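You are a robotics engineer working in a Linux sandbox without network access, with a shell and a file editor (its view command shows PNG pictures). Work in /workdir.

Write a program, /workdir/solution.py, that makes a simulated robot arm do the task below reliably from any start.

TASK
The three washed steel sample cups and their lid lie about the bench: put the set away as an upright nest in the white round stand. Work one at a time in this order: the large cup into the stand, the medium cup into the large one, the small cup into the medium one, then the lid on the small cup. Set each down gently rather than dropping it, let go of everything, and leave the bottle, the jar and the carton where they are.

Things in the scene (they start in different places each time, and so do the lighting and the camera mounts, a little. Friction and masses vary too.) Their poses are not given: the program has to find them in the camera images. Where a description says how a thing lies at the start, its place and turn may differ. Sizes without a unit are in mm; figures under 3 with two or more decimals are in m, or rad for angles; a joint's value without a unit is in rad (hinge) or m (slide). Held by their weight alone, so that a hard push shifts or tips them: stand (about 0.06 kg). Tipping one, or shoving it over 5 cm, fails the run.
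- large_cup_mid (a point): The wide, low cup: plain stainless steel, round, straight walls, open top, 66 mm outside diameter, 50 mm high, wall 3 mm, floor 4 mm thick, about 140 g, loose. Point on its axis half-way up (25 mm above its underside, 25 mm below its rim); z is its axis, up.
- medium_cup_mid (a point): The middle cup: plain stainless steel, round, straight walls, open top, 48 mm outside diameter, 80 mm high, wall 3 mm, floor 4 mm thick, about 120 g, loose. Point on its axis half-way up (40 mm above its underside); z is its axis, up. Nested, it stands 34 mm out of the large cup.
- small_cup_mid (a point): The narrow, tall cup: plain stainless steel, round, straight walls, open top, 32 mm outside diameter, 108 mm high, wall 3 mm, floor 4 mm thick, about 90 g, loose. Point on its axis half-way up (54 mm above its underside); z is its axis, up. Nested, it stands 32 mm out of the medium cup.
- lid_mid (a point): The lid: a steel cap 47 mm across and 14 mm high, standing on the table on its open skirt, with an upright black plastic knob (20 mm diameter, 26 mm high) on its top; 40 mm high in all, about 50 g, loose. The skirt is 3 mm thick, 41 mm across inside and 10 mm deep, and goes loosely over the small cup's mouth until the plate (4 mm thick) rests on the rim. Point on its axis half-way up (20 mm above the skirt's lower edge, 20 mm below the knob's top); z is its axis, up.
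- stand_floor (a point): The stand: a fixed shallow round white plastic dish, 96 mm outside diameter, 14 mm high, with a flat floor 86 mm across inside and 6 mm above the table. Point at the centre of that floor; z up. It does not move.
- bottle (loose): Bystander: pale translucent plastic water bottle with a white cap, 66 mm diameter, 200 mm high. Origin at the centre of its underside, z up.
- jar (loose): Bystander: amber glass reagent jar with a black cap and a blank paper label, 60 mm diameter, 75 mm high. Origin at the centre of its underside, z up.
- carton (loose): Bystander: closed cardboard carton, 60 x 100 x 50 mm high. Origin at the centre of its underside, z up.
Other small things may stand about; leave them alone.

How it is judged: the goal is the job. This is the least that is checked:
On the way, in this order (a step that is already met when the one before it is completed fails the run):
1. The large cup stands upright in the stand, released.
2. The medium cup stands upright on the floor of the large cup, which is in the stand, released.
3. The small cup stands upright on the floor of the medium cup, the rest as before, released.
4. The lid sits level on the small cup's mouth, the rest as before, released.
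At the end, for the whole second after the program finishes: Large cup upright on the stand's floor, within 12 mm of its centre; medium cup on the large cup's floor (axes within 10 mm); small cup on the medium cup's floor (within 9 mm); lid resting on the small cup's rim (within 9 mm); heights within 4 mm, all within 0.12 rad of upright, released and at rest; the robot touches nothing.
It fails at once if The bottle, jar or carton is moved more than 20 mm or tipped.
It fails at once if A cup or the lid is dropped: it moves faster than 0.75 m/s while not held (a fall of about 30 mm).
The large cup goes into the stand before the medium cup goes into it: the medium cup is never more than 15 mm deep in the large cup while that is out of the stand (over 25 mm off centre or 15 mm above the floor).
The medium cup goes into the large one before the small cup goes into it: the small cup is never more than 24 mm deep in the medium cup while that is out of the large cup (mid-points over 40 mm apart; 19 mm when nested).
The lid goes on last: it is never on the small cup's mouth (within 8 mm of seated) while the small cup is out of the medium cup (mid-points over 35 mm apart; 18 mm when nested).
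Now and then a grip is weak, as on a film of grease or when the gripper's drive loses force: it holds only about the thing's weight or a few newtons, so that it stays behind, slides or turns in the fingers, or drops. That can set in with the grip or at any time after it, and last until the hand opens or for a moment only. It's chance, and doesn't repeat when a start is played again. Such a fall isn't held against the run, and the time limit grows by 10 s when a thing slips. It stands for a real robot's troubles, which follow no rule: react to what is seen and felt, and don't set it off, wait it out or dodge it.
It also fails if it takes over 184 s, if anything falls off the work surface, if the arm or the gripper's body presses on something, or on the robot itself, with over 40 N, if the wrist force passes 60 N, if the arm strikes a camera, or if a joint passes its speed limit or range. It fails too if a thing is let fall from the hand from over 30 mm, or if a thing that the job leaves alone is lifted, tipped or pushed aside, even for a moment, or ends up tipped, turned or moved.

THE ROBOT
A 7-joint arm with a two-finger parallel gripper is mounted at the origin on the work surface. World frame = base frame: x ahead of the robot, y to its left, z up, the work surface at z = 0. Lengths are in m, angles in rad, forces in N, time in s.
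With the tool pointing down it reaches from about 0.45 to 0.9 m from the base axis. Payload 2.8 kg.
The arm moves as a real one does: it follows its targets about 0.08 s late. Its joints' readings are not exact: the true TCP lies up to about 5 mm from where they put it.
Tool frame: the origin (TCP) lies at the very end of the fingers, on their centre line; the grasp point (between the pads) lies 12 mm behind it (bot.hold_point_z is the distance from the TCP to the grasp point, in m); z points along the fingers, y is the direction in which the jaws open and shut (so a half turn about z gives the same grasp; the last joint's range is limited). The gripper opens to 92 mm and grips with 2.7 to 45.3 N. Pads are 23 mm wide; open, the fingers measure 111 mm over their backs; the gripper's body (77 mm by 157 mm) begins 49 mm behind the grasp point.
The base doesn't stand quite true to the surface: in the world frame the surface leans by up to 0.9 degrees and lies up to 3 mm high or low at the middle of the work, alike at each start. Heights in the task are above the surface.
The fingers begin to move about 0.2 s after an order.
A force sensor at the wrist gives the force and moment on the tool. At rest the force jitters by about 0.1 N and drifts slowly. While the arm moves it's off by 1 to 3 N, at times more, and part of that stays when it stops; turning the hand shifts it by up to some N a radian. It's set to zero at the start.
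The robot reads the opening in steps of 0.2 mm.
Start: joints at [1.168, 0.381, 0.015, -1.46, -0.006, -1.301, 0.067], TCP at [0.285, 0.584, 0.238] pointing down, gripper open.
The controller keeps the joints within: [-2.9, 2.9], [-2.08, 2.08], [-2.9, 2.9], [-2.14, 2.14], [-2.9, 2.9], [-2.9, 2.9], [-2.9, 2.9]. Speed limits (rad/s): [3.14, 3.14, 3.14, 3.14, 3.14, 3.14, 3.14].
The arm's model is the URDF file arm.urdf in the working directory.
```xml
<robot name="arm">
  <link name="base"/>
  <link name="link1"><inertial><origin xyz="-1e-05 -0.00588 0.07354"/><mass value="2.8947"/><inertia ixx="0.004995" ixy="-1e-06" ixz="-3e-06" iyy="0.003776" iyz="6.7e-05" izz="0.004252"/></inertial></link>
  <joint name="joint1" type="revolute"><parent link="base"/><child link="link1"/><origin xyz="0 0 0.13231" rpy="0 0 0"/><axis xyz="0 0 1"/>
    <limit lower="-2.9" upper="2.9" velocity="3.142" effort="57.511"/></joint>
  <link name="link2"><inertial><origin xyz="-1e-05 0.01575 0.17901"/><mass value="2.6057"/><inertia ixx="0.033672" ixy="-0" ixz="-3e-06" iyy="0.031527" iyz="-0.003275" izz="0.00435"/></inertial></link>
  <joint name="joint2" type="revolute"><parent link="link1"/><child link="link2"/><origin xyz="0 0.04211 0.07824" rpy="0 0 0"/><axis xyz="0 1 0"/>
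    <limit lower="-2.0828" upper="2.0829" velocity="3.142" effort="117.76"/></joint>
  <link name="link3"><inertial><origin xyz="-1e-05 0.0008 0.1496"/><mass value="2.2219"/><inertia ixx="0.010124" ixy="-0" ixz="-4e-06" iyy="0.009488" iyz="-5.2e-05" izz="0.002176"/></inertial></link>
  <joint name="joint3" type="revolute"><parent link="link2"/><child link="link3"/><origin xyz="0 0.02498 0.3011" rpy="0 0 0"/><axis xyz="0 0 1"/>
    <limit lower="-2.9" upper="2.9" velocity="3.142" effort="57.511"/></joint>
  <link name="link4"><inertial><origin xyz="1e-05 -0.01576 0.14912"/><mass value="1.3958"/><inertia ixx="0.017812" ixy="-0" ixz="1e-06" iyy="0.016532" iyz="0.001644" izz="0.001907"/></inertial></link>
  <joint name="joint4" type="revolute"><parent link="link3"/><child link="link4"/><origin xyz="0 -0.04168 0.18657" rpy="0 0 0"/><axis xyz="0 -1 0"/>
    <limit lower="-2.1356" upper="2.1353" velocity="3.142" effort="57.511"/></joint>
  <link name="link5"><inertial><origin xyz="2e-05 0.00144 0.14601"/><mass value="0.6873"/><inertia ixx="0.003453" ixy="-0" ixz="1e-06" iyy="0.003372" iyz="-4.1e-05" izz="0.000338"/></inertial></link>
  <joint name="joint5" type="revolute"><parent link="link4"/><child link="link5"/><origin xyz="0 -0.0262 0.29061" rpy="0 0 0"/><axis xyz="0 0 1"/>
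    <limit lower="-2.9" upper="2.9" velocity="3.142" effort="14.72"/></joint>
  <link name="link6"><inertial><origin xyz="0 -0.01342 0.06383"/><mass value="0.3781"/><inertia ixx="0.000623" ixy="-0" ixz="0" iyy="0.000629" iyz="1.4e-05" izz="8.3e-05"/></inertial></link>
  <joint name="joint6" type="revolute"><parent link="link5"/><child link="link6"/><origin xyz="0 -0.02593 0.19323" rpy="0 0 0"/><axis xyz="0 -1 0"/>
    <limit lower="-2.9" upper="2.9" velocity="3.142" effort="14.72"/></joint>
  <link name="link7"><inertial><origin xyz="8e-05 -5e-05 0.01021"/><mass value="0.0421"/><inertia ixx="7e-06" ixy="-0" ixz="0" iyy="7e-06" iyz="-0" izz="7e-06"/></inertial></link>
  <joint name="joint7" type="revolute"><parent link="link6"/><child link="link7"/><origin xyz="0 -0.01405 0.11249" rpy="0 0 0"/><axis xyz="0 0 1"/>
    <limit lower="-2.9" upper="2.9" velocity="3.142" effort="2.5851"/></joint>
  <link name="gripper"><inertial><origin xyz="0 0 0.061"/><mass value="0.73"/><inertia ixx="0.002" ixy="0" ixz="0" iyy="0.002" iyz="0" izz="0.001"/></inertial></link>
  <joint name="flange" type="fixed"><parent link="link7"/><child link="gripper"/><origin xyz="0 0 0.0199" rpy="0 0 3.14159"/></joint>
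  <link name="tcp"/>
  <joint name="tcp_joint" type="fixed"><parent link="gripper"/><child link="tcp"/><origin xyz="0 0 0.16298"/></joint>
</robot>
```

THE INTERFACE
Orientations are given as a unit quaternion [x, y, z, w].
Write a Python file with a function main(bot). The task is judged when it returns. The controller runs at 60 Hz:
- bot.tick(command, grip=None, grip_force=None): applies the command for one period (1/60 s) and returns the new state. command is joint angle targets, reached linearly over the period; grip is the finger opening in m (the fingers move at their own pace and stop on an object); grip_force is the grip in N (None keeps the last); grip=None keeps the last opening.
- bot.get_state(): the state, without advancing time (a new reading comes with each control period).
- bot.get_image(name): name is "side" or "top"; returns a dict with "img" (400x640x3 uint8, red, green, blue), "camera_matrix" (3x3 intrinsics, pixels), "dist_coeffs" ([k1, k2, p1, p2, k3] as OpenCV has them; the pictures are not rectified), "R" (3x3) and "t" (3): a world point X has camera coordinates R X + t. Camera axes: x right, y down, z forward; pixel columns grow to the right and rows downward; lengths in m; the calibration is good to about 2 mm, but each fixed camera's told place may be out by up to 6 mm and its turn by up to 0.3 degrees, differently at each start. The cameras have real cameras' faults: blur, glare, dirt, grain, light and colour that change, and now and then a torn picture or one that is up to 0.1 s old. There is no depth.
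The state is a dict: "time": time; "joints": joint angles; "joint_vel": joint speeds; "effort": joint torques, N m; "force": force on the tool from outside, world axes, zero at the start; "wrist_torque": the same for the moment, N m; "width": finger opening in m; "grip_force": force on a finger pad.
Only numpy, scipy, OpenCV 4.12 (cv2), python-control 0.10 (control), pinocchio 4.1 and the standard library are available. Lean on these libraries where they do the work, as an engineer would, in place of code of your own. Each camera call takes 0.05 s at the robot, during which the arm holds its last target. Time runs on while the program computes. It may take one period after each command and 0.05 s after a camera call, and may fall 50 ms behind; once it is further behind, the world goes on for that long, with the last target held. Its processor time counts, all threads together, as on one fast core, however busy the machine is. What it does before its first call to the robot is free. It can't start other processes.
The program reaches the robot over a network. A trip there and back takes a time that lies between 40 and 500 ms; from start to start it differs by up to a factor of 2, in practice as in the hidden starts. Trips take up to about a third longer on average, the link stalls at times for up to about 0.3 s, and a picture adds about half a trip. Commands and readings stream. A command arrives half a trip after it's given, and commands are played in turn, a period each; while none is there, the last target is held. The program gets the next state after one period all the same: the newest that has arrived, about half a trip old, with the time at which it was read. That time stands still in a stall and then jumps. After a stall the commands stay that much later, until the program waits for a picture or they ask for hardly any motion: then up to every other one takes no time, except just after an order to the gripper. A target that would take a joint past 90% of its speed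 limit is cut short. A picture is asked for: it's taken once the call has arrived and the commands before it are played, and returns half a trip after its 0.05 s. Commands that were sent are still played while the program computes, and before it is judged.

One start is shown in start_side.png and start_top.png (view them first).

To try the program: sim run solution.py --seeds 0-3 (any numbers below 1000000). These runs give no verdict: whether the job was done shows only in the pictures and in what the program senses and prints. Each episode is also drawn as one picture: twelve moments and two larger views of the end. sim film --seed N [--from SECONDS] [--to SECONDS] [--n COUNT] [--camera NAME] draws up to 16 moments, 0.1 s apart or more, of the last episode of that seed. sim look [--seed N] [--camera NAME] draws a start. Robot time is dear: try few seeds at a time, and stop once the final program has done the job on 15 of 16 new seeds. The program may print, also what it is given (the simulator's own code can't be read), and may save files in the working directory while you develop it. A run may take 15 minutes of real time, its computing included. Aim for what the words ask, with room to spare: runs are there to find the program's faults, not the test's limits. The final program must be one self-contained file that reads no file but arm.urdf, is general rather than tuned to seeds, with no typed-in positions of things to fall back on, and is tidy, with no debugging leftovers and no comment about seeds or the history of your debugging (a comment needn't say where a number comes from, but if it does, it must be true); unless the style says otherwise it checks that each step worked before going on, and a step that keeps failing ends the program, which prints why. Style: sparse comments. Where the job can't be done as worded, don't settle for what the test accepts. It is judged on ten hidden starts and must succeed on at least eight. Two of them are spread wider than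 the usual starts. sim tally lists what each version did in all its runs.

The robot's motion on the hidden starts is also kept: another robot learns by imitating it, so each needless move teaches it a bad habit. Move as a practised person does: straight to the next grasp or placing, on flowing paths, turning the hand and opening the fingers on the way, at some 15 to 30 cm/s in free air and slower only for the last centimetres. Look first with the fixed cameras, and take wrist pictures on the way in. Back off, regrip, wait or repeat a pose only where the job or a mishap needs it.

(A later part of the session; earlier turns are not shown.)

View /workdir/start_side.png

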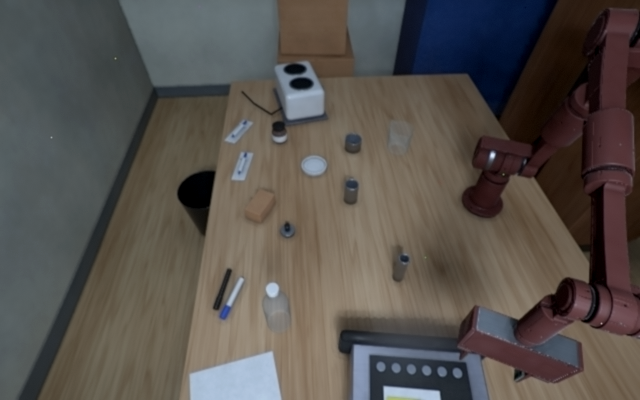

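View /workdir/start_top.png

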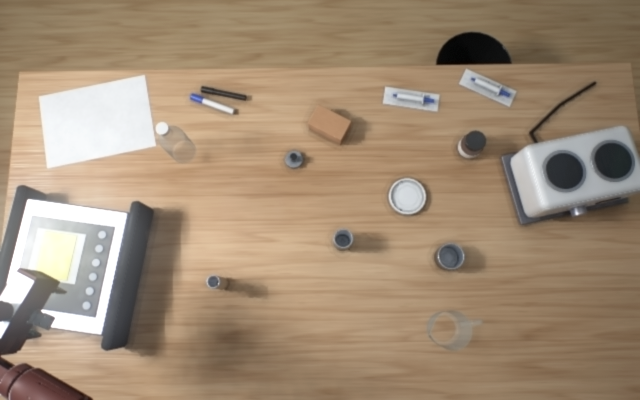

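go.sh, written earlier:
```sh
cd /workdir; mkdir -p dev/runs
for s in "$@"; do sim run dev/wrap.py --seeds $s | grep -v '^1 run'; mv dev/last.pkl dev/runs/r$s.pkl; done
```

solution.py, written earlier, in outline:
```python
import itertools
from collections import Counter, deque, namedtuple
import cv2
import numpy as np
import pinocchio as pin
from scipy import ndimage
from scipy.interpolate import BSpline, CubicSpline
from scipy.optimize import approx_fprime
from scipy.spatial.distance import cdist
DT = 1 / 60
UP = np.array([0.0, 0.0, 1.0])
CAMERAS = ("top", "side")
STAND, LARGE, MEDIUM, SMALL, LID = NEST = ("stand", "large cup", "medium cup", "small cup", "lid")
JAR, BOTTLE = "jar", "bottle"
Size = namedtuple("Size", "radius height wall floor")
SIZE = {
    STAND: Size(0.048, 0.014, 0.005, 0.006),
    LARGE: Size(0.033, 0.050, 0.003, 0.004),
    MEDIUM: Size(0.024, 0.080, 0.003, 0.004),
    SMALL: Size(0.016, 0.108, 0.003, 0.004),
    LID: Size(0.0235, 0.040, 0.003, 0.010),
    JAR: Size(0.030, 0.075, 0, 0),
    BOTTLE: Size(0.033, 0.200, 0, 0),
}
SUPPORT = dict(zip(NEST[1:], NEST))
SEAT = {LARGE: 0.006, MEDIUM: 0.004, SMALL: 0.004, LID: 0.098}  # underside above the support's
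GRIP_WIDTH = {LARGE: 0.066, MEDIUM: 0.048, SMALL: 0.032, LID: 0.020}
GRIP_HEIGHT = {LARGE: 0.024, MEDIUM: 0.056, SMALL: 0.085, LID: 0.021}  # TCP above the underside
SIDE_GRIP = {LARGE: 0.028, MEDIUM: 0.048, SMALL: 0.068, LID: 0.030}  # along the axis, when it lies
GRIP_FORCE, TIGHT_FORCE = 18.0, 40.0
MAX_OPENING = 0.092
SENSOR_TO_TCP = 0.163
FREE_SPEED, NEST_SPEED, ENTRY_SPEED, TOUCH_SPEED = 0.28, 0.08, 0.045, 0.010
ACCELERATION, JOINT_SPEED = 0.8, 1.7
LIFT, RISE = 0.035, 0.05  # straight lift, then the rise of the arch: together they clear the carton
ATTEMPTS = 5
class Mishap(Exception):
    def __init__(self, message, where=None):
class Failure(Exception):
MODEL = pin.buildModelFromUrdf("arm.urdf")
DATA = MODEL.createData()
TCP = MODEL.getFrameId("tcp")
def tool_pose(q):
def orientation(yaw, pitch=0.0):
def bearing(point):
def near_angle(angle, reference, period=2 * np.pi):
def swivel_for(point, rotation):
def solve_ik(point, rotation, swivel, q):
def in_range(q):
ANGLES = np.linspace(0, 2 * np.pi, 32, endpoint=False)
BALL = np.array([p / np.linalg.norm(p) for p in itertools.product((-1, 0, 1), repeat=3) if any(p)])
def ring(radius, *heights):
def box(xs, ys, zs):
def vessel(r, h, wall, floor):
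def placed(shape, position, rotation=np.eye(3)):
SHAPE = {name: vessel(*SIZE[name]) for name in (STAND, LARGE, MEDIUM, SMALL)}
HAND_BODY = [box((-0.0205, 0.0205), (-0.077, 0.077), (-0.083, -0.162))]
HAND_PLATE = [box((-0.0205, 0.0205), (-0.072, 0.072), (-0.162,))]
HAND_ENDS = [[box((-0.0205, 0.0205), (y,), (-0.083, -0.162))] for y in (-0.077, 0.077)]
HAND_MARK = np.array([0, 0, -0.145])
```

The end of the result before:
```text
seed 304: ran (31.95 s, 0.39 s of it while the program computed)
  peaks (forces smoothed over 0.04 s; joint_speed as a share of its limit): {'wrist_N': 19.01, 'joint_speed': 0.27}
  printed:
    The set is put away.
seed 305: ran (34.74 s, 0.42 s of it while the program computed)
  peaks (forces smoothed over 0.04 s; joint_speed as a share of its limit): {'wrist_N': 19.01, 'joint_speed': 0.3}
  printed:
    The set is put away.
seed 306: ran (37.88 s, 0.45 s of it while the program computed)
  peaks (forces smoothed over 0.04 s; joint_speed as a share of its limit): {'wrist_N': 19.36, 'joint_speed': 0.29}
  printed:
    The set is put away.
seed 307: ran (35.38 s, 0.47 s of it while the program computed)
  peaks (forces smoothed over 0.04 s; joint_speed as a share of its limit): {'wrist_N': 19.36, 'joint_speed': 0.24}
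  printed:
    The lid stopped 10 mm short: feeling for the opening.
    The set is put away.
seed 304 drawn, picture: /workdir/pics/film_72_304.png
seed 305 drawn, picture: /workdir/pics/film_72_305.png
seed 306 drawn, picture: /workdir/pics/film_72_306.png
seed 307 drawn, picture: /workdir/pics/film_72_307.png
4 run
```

```bash
cd /workdir && cat > dev/ends.py <<'E'
import sys,glob,cv2,numpy as np
rows=[]
for s in sys.argv[1:]:
    f=sorted(glob.glob(f'pics/film_*_{s}.png'),key=lambda p:int(p.split('_')[1]))[-1]
    im=cv2.imread(f)
    first=cv2.resize(im[:225,:300],(600,450),interpolation=cv2.INTER_CUBIC)
    r=np.hstack([first[:, 100:500],im[675:,600:][:,100:500],im[675:,:600]])
    cv2.putText(r,s,(10,440),0,1,(0,255,255),2)
    rows.append(r)
cv2.imwrite('dev/g.png',np.vstack(rows))
E
python dev/ends.py 304 305 306 307; sim film --seed 307 --from 28 --to 35.3 --n 16 --camera side
```

View /workdir/dev/g.png

```text
picture: /workdir/pics/part_3_307.png
```

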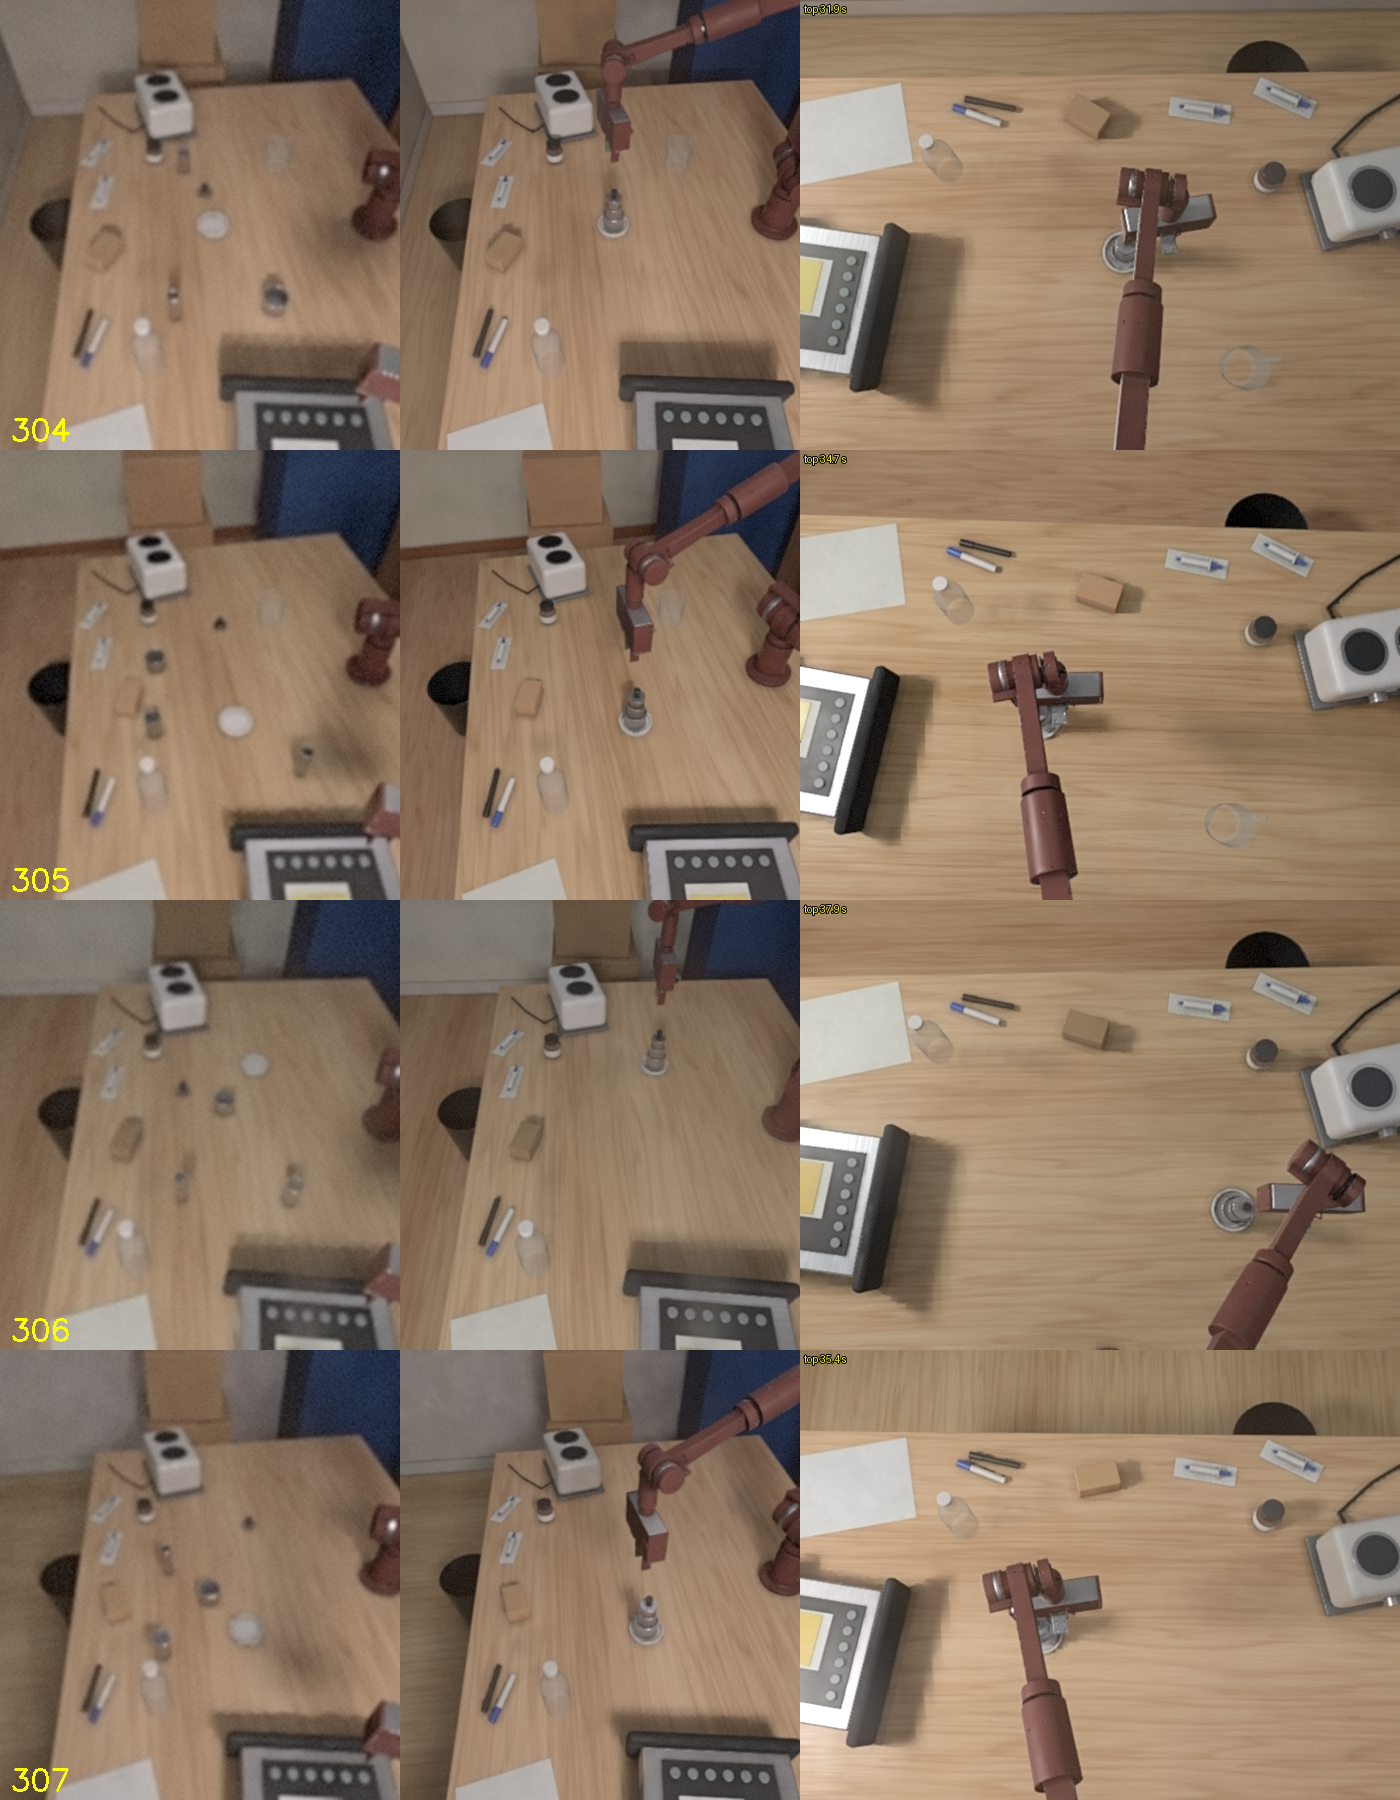

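View /workdir/pics/part_3_307.png

```bash
cd /workdir && cat dev/go.sh dev/wrap.py dev/nv.py; python - <<'E'
import cv2,numpy as np
o=[]
for s,(u,v) in {'304':(313,215),'305':(336,262),'306':(356,152),'307':(346,272)}.items():
    im=cv2.imread(f'pics/film_72_{s}.png')[675:,600:]
    o.append(cv2.resize(im[v-45:v+35,u-28:u+28],None,fx=6,fy=6,interpolation=cv2.INTER_CUBIC))
cv2.imwrite('dev/z0.png',np.hstack(o))
E
```

View /workdir/dev/z0.png

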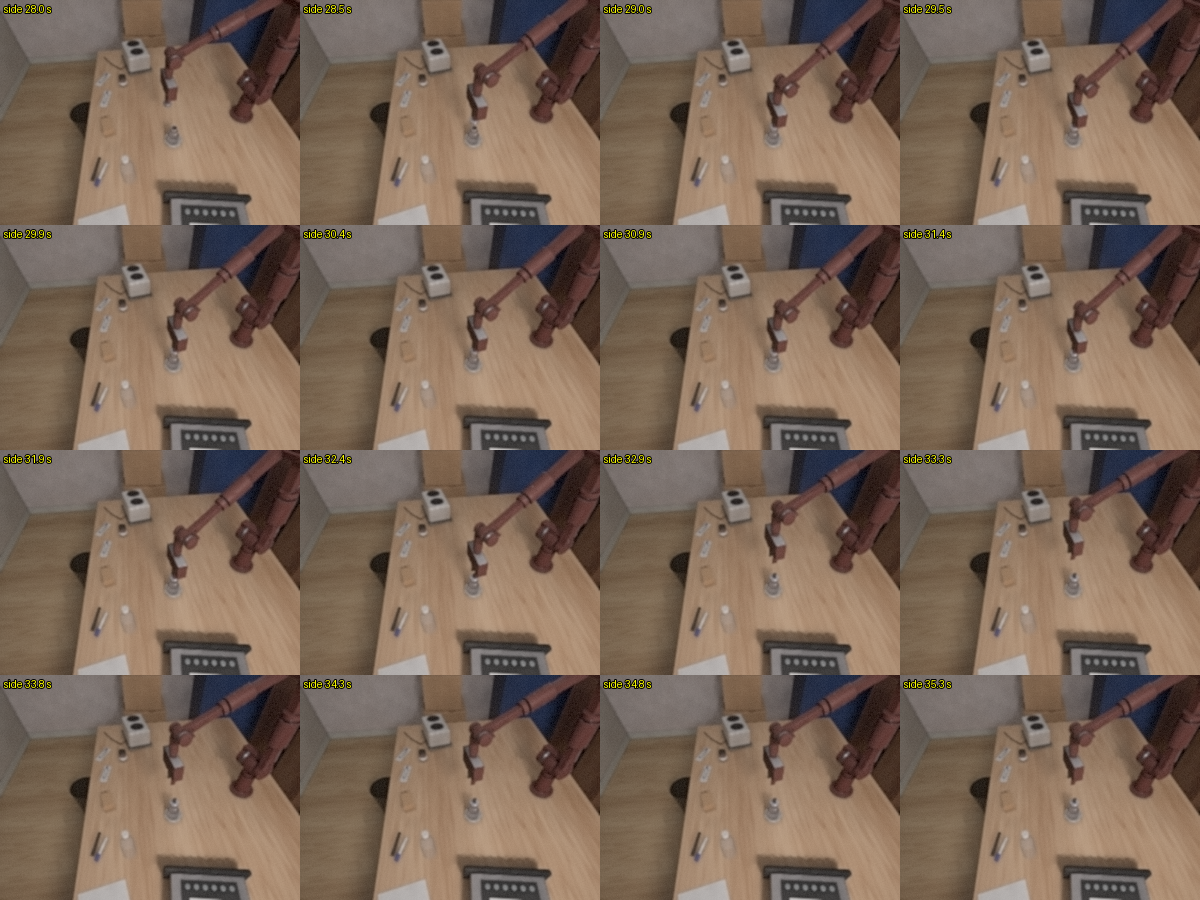

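```text
cd /workdir; mkdir -p dev/runs
for s in "$@"; do sim run dev/wrap.py --seeds $s | grep -v '^1 run'; mv dev/last.pkl dev/runs/r$s.pkl; done
import sys,pickle,time,traceback,os,json
import numpy as np
sys.path.insert(0,'/workdir')
import solution as S
np.set_printoptions(precision=2,suppress=True,linewidth=200)
class Rec:
    def __init__(s,bot): s.bot=bot; s.log=[]; s.pics=[]; s.hold_point_z=bot.hold_point_z; s.hook=None
    def get_state(s): return s.bot.get_state()
    def tick(s,q,grip=None,grip_force=None):
        if s.hook: grip,grip_force=s.hook(grip,grip_force)
        st=s.bot.tick(q,grip=grip,grip_force=grip_force); s.log.append((np.array(q),grip,st)); return st
    def get_image(s,n):
        d=s.bot.get_image(n); s.pics.append((n,d,s.bot.get_state())); return d
def main(bot):
    r=Rec(bot); ev=[]
    faults=json.load(open('/workdir/dev/fault.json')) if os.path.exists('/workdir/dev/fault.json') else []
    now=lambda:r.log[-1][2]['time'] if r.log else 0
    def spy(cls,name,show,loud=False):
        f=getattr(cls,name)
        def g(self,*a,**k):
            out=f(self,*a,**k); ev.append((now(),len(r.pics),name,show(self,a,out)))
            if loud: print('  .',*ev[-1])
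            return out
        setattr(cls,name,g)
    last={}
    m0=S.View.match
    def m(self,*a,**k):
        last['m']=m0(self,*a,**k); return last['m']
    S.View.match=m
    fm=lambda o:(o,)+((last['m'].shift.round(2),round(float(last['m'].quality),2)) if last['m'] else ())
    spy(S.World,'see_hand',lambda s,a,o:(a[0].camera,)+fm(o))
    spy(S.World,'see_thing',lambda s,a,o:(a[0].camera,a[1])+fm(o))
    spy(S.World,'evidence',lambda s,a,o:(a[0].camera,a[1],o))
    spy(S.World,'mouth_axis',lambda s,a,o:(a[1],a[2],o),True)
    spy(S.Survey,'standing',lambda s,a,o:(a[0],[(round(float(x.score),2),x.place) for x in o[:2]]))
    spy(S.Survey,'lying',lambda s,a,o:(a[0],[(round(float(x.score),2),x.place,x.axis) for x in o[:2]]))
    spy(S.Job,'search_nest',lambda s,a,o:(a[1],o),True)
    spy(S.Job,'search_bench',lambda s,a,o:(a[1],o,s.world.part(a[1])*1e3,s.toppled.get(a[1])),True)
    spy(S.Job,'way_off_rim',lambda s,a,o:(a[0],o*1e3),True)
    spy(S.Job,'lower',lambda s,a,o:(s.load.name,o and round(float(o-a[0][2])*1e3,1),s.world.part('held')*1e3))
    spy(S.Job,'is_centred',lambda s,a,o:(a[0],(s.world.part(a[0])-s.world.axis_point(S.SUPPORT[a[0]],S.SEAT[a[0]]))[:2]*1e3))
    place0=S.Job.place
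    def place(job,name):
        f=next((f for f in faults if f[1]==name),None)
        if f:
            faults.remove(f); print('  . inject',f)
            if f[0]=='offset':
                job.world.x[job.world.at['held']][:2]+=np.array(f[2])/1e3
            else:
                st={'n':0}
                def hook(g,gf):
                    if st['n']==0:
                        d=np.linalg.norm((job.target-np.r_[job.world.part(S.STAND),0,0])[:2]); st.setdefault('d0',d)
                        if (d<st['d0']*(1-f[2]) if f[2]<1 else d<f[2]/1e3): st['n']=1; return ((.092,18) if f[0]=='drop' else (0,2.7))
                        return g,gf
                    st['n']+=1
                    if f[0]=='drop' and st['n']==16: r.hook=None; return 0,18
                    if g: r.hook=None; return g,gf
                    return None,None
                r.hook=hook
        return place0(job,name)
    S.Job.place=place
    try: S.main(r)
    except Exception: print(traceback.format_exc())
    print('touch',[e[3][1] for e in ev if e[2]=='lower'],'off',[e[3][1].round(1).tolist() for e in ev if e[2]=='is_centred'],'ev',[e[3][2] and round(float(e[3][2]),2) for e in ev if e[2]=='evidence'])
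    pickle.dump((r.log,r.pics,ev),open('/workdir/dev/last.pkl','wb'))
import sys,pickle; sys.path.insert(0,'/workdir')
from solution import *
rows=[]
for a in sys.argv[1:]:
    log,pics,ev=pickle.load(open(f'/workdir/dev/runs/r{a}.pkl','rb'))
    vs=[View(n,d,s['joints']) for n,d,s in pics]; p=np.r_[Survey(vs[:2]).standing(STAND)[0].place,.07]
    idx=sorted({e[1] for e in ev if e[2]=='evidence'})[-4:]
    T=[]
    for i in idx:
        for v in vs[i-2:i]:
            im=cv2.getRectSubPix(v.img,(60,60),tuple(v.project(p)[0].round()))[...,::-1]; T.append(cv2.resize(np.clip(im*(140/im.mean()),0,255).astype(np.uint8),None,fx=4,fy=4,interpolation=cv2.INTER_CUBIC))
    rows.append(np.hstack(T+[T[0]*0]*(8-len(T))))
cv2.imwrite('/workdir/dev/g.png',np.vstack(rows))
```

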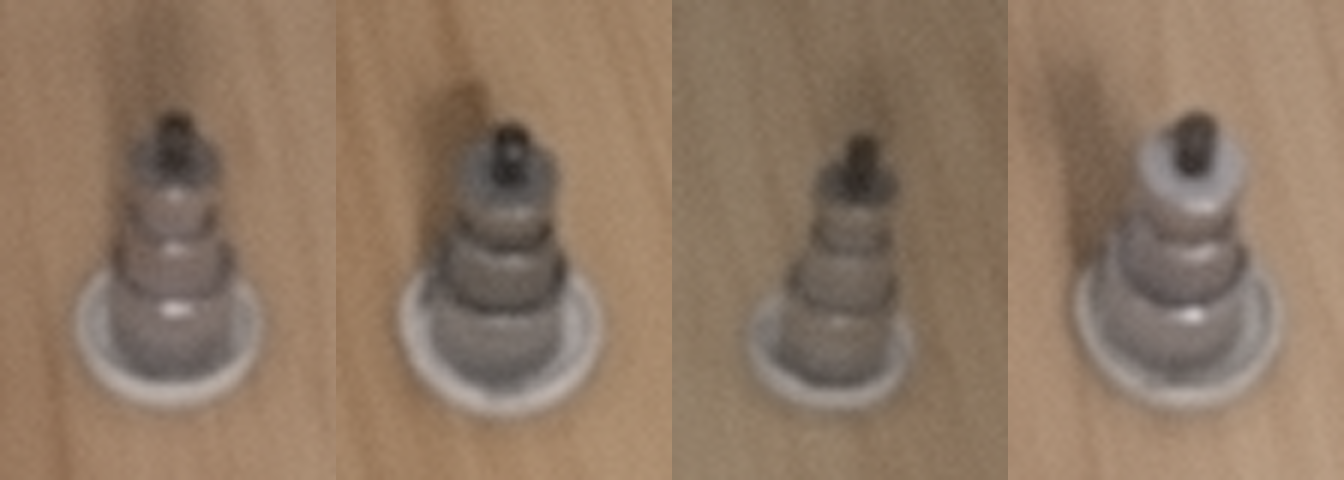

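```bash
cd /workdir && bash dev/go.sh 307; python - <<'E'
import pickle,sys,numpy as np
sys.path.insert(0,'.')
np.set_printoptions(precision=2,suppress=True,linewidth=200)
log,pics,ev=pickle.load(open('dev/runs/r307.pkl','rb'))
for e in ev: print(round(e[0],1),*e[1:])
E
```

```text
seed 307: ran (35.39 s, 0.45 s of it while the program computed)
  peaks (forces smoothed over 0.04 s; joint_speed as a share of its limit): {'wrist_N': 19.54, 'joint_speed': 0.24}
  printed:
    The lid stopped 10 mm short: feeling for the opening.
      . 30.3083 18 way_off_rim ('lid', array([0., 0.]))
    The set is put away.
    touch [-1.3, -1.7, -0.3, 9.9, 1.3] off [[0.6, -1.5]] ev [None, 0.64, 0.59, 0.52, 0.2, 0.72, None, 1.16]
seed 307 drawn, picture: /workdir/pics/film_73_307.png
0 2 standing ('stand', [(0.88, array([0.45, 0.15])), (0.37, array([0.75, 0.5 ]))])
0 2 standing ('large cup', [(0.75, array([0.54, 0.02])), (0.44, array([0.69, 0.19]))])
0 2 standing ('medium cup', [(0.67, array([0.69, 0.19])), (0.43, array([ 0.37, -0.27]))])
0 2 standing ('small cup', [(0.65, array([ 0.66, -0.1 ])), (0.35, array([0.68, 0.2 ]))])
0 2 standing ('lid', [(0.75, array([ 0.37, -0.28])), (0.46, array([ 0.68, -0.11]))])
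0 2 standing ('jar', [(0.77, array([ 0.73, -0.37])), (0.44, array([0.54, 0.03]))])
0 2 standing ('bottle', [(0.72, array([0.7 , 0.34])), (0.18, array([ 0.71, -0.15]))])
0 2 see_thing ('top', 'stand', True, array([0.9 , 0.98]), 0.86)
0 2 see_thing ('side', 'stand', True, array([-0.85,  1.15]), 0.91)
0 2 see_thing ('top', 'large cup', True, array([ 0.13, -0.35]), 0.77)
0 2 see_thing ('side', 'large cup', True, array([ 0.27, -0.17]), 0.72)
0 2 see_thing ('top', 'medium cup', True, array([ 0.07, -0.8 ]), 0.7)
0 2 see_thing ('side', 'medium cup', True, array([ 0.5 , -0.26]), 0.66)
0 2 see_thing ('top', 'small cup', True, array([ 0.28, -0.16]), 0.73)
0 2 see_thing ('side', 'small cup', True, array([-0.18, -0.03]), 0.58)
0 2 see_thing ('top', 'lid', True, array([1.54, 1.06]), 0.75)
0 2 see_thing ('side', 'lid', True, array([-0.8,  0.8]), 0.73)
3.8 4 see_hand ('top', True, array([-0.69, -0.21]), 0.8)
3.8 4 see_hand ('side', True, array([-0.07,  0.63]), 0.82)
3.8 4 see_thing ('top', 'stand', None)
3.8 4 see_thing ('side', 'stand', True, array([0.03, 0.27]), 0.92)
3.8 4 see_thing ('top', 'large cup', None)
3.8 4 see_thing ('side', 'large cup', None)
5.0 6 see_hand ('top', True, array([-0.4 , -0.05]), 0.82)
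5.0 6 see_hand ('side', True, array([-0.01,  0.16]), 0.81)
7.8 6 lower ('large cup', -1.3, array([ 0.02,  0.  , 23.93]))
8.0 8 see_hand ('top', True, array([-0.21, -0.74]), 0.81)
8.0 8 see_hand ('side', True, array([-0.3 , -0.16]), 0.82)
8.0 8 see_thing ('top', 'medium cup', True, array([0.06, 0.01]), 0.68)
8.0 8 see_thing ('side', 'medium cup', True, array([ 0.05, -0.  ]), 0.67)
10.8 10 see_hand ('top', True, array([ 0.44, -0.07]), 0.85)
10.8 10 see_hand ('side', True, array([0.4 , 0.24]), 0.79)
10.8 10 evidence ('top', 'large cup', None)
10.8 10 evidence ('side', 'large cup', np.float32(0.6366494))
14.7 10 lower ('medium cup', -1.7, array([ 0.54, -0.  , 55.68]))
14.9 12 see_hand ('top', True, array([-0.1, -0.2]), 0.8)
14.9 12 see_hand ('side', True, array([-0.19, -0.16]), 0.83)
14.9 12 see_thing ('top', 'small cup', True, array([ 0.04, -0.07]), 0.71)
14.9 12 see_thing ('side', 'small cup', True, array([-0.  , -0.09]), 0.57)
18.0 14 see_hand ('top', True, array([0.25, 0.4 ]), 0.84)
18.0 14 see_hand ('side', True, array([0.37, 0.61]), 0.71)
18.0 14 evidence ('top', 'medium cup', np.float32(0.5934697))
18.0 14 evidence ('side', 'medium cup', np.float32(0.5249009))
22.2 14 lower ('small cup', -0.3, array([ 1.39,  0.  , 84.56]))
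22.4 16 see_hand ('top', True, array([ 0.06, -0.14]), 0.81)
22.4 16 see_hand ('side', True, array([0.04, 0.  ]), 0.84)
22.4 16 see_thing ('top', 'lid', True, array([ 0.1 , -0.02]), 0.75)
22.4 16 see_thing ('side', 'lid', None)
25.8 18 see_hand ('top', True, array([-0.06,  0.57]), 0.86)
25.8 18 see_hand ('side', True, array([0.16, 0.55]), 0.77)
25.8 18 evidence ('top', 'small cup', np.float32(0.19982754))
25.8 18 evidence ('side', 'small cup', np.float32(0.718872))
29.0 18 lower ('lid', 9.9, array([ 0.84,  0.  , 20.68]))
30.3 18 way_off_rim ('lid', array([0., 0.]))
31.3 18 lower ('lid', 1.3, array([ 0.84,  0.  , 20.68]))
31.6 20 see_hand ('top', True, array([ 0.2 , -0.01]), 0.79)
31.6 20 see_hand ('side', True, array([0.01, 0.03]), 0.84)
33.6 22 evidence ('top', 'lid', None)
33.6 22 evidence ('side', 'lid', np.float32(1.1628402))
33.6 22 is_centred ('lid', array([ 0.64, -1.54]))
```

```bash
cd /workdir && cat dev/pl.py; python dev/pl.py 307 27.5 32.5; python dev/nv.py 307
```

View /workdir/dev/p.png

View /workdir/dev/g.png

```text
import sys,pickle; sys.path.insert(0,'/workdir')
from solution import *
import matplotlib; matplotlib.use('Agg'); import matplotlib.pyplot as plt
np.set_printoptions(precision=2,suppress=True,linewidth=200)
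log,pics,ev=pickle.load(open(f'/workdir/dev/runs/r{sys.argv[1]}.pkl','rb'))
if len(sys.argv)>2: log=[l for l in log if float(sys.argv[2])<l[2]['time']<float(sys.argv[3])]
else:
    for e in ev: print(*e)
t=np.array([s['time'] for q,g,s in log]); fig,a=plt.subplots(7,1,figsize=(16,13),sharex=True)
C=np.array([tool_pose(q).translation for q,g,s in log]);P=np.array([tool_pose(s['joints']).translation for q,g,s in log])
a[0].plot(t,P[:,2]);a[0].plot(t,C[:,2]);a[1].plot(t,(P-C)*1e3);a[1].set_ylim(-5,5);a[2].plot(t,[s['force'] for q,g,s in log]);a[3].plot(t,[s['wrist_torque'] for q,g,s in log]);a[4].plot(t,[s['width'] for q,g,s in log]);a[5].plot(t,[s['grip_force'] for q,g,s in log]);a[6].plot(t[1:],np.linalg.norm(np.diff(P,axis=0),axis=1)/np.maximum(np.diff(t),1/60))
for x in a:x.grid()
plt.tight_layout();plt.savefig('/workdir/dev/p.png')
```

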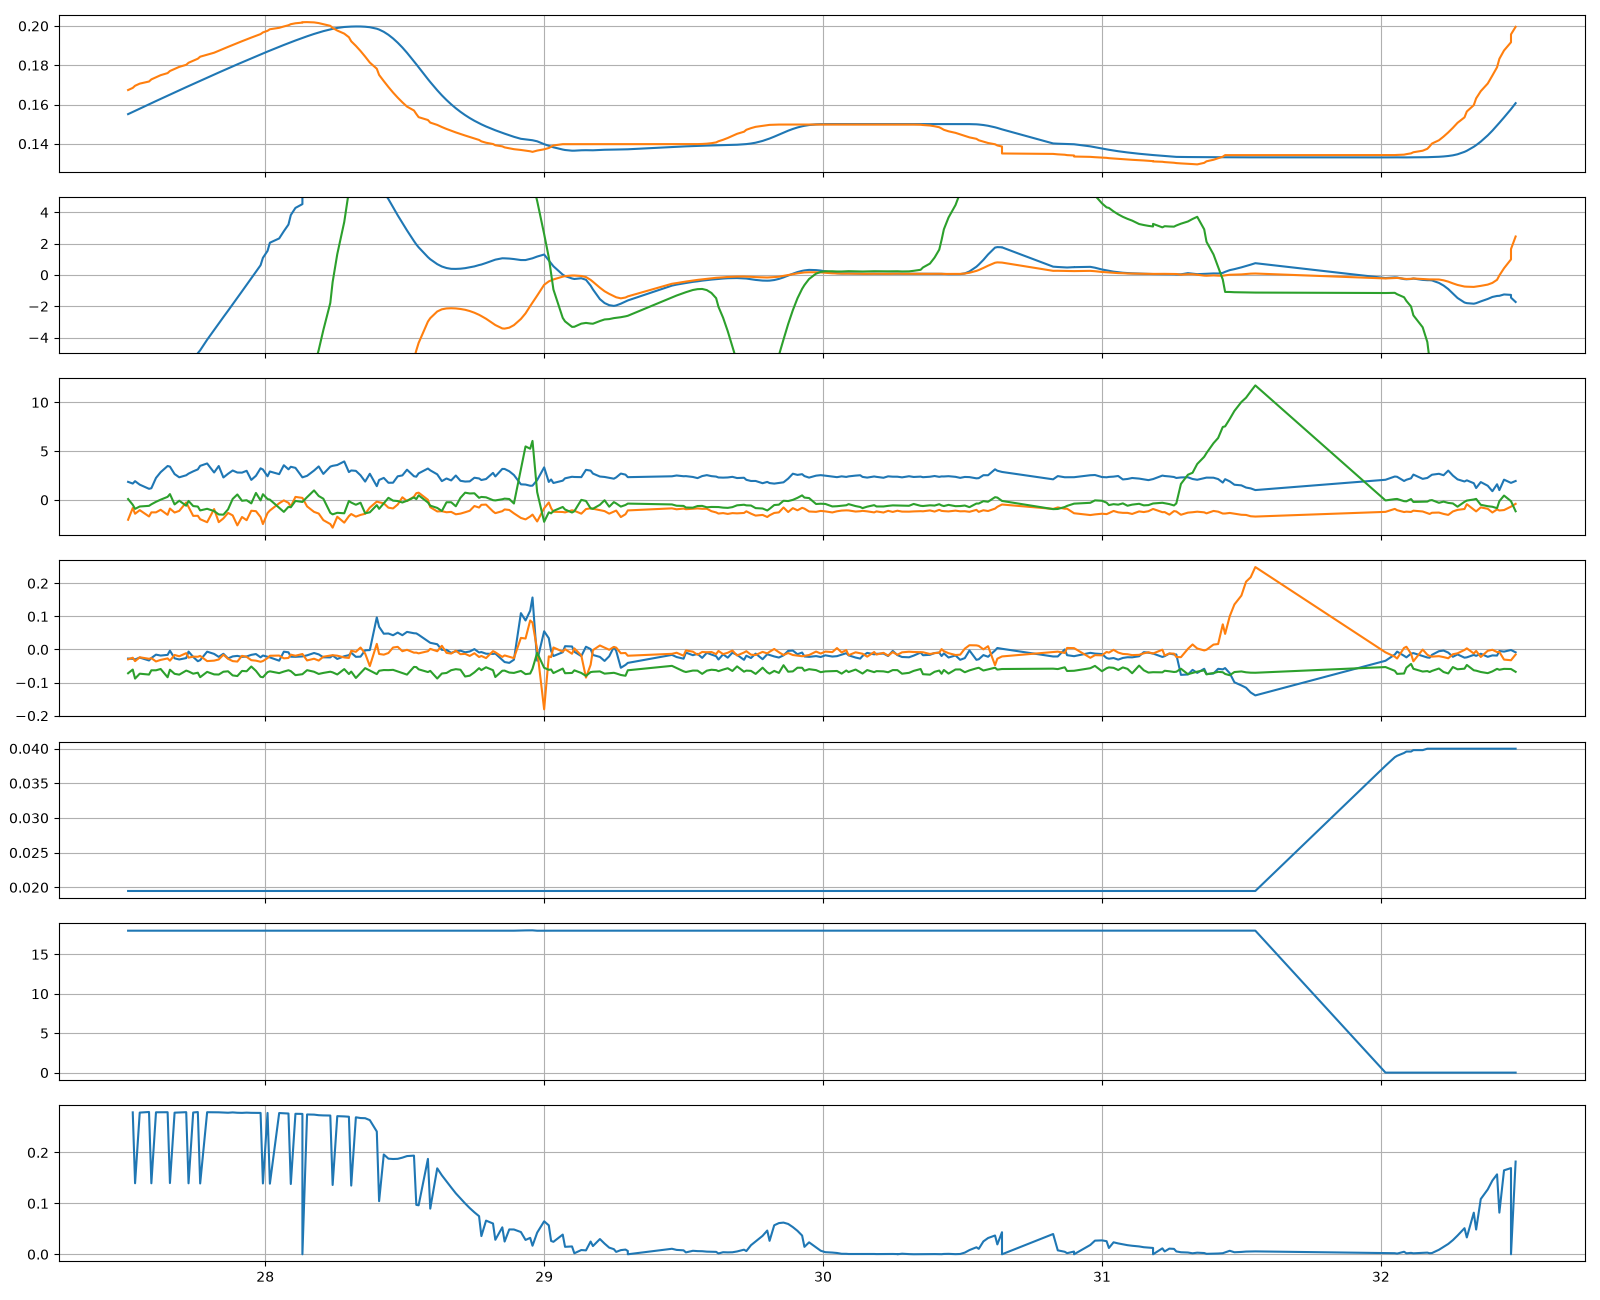

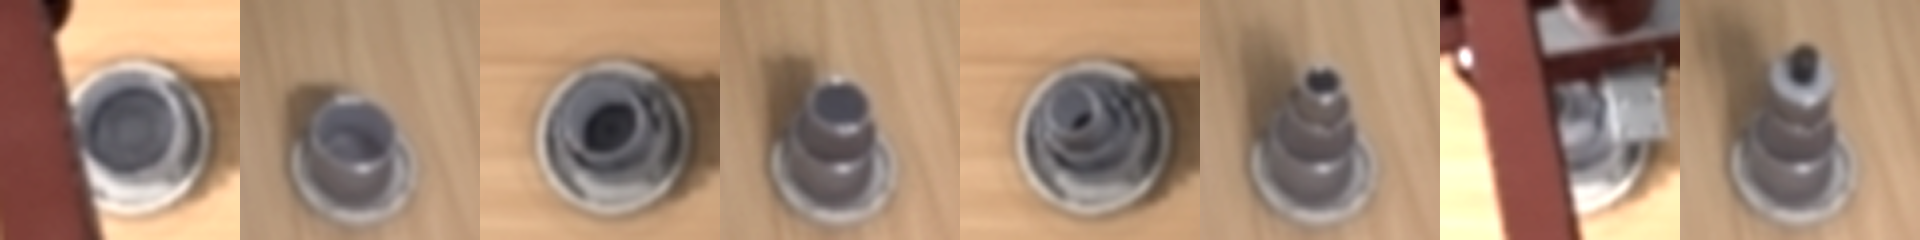

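```bash
cd /workdir && ls -lt dev/runs | head -20; cat > dev/lat.py <<'E'
import sys,pickle,glob; sys.path.insert(0,'/workdir')
from solution import *
import matplotlib; matplotlib.use('Agg'); import matplotlib.pyplot as plt
np.set_printoptions(precision=1,suppress=True,linewidth=200)
fig,ax=plt.subplots(4,2,figsize=(16,13)); 
for f in sys.argv[1:]:
    try: log,pics,ev=pickle.load(open(f,'rb'))
    except Exception: continue
    t=np.array([s['time'] for q,g,s in log])
    C=np.array([tool_pose(q).translation for q,g,s in log]);P=np.array([tool_pose(s['joints']).translation for q,g,s in log])
    seen=set();out=[]
    for e in ev:
        if e[2]!='lower' or e[3][0] in seen or e[3][1] is None: continue
        n=e[3][0]; seen.add(n); i=np.searchsorted(t,e[0]); i=min(i,len(t)-1)
        depth=SIZE[SUPPORT[n]].height-SEAT[n]; rim=P[i,2]-e[3][1]/1e3+depth
        j=i-np.argmax(P[:i+1,2][::-1]>rim); k=max(j-40,0)
        err=(P[k:i+1,:2]-C[i,:2])*1e3
        out.append((n[:3],err[j-k].round(1).tolist()))
        a=ax[NEST.index(n)-1]; a[0].plot((P[k:i+1,2]-rim)*1e3,np.linalg.norm(err,axis=1)); a[1].plot(t[k:i+1]-t[j],np.linalg.norm(err,axis=1))
    print(f[-9:],out)
for a in ax: a[0].set_xlim(30,-20); a[1].set_xlim(-.6,.6); [(x.set_ylim(0,8),x.grid()) for x in a]
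plt.tight_layout();plt.savefig('dev/p.png')
E
python dev/lat.py $(ls -t dev/runs/*.pkl | head -16)
```

View /workdir/dev/p.png

```text
total 257744
-rw-r--r-- 1 agent agent 17815804 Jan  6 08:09 r307.pkl
-rw-r--r-- 1 agent agent 28057066 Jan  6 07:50 r4.pkl
-rw-r--r-- 1 agent agent 31761567 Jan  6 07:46 r105.pkl
-rw-r--r-- 1 agent agent 24192144 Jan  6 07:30 r104.pkl
-rw-r--r-- 1 agent agent 17821324 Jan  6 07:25 r103.pkl
-rw-r--r-- 1 agent agent 17689224 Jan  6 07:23 r102.pkl
-rw-r--r-- 1 agent agent 17761987 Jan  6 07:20 r101.pkl
-rw-r--r-- 1 agent agent 24286143 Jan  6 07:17 r100.pkl
-rw-r--r-- 1 agent agent 27702721 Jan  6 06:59 r17.pkl
-rw-r--r-- 1 agent agent 24443988 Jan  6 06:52 r23.pkl
-rw-r--r-- 1 agent agent 17756547 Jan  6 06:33 r1.pkl
-rw-r--r-- 1 agent agent 14616187 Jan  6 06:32 r0.pkl
/r307.pkl [('lar', [0.9, -0.6]), ('med', [1.3, -0.4]), ('sma', [1.5, -2.8]), ('lid', [1.0, -2.0])]
ns/r4.pkl [('lar', [0.7, -0.7]), ('med', [0.6, -0.6]), ('sma', [2.5, 1.3]), ('lid', [1.0, -3.0])]
/r105.pkl [('lar', [1.6, -1.5]), ('med', [0.8, -0.5]), ('sma', [-1.9, 5.4]), ('lid', [1.5, -1.7])]
/r104.pkl [('lar', [0.7, 0.6]), ('med', [0.2, 0.4]), ('sma', [1.0, -1.0]), ('lid', [0.6, 0.3])]
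/r103.pkl [('lar', [0.9, -2.9]), ('med', [0.8, -3.0]), ('sma', [0.3, -0.6]), ('lid', [0.8, -2.7])]
/r102.pkl [('lar', [0.9, 0.0]), ('med', [0.2, 1.0]), ('sma', [0.3, -1.6]), ('lid', [-0.1, -1.1])]
/r101.pkl [('lar', [1.1, 1.5]), ('med', [0.2, -0.3]), ('sma', [1.0, 1.6]), ('lid', [1.2, 2.5])]
/r100.pkl [('lar', [1.0, 0.8]), ('med', [0.8, 0.5]), ('sma', [2.2, 1.0]), ('lid', [1.5, 1.4])]
s/r17.pkl [('lar', [0.2, -1.1]), ('med', [0.6, 0.9]), ('sma', [0.2, 0.8]), ('lid', [-0.2, -0.5])]
s/r23.pkl [('lar', [1.7, 1.9]), ('med', [1.1, 1.2]), ('sma', [0.7, 1.8]), ('lid', [0.3, 0.2])]
ns/r1.pkl []
ns/r0.pkl []
```

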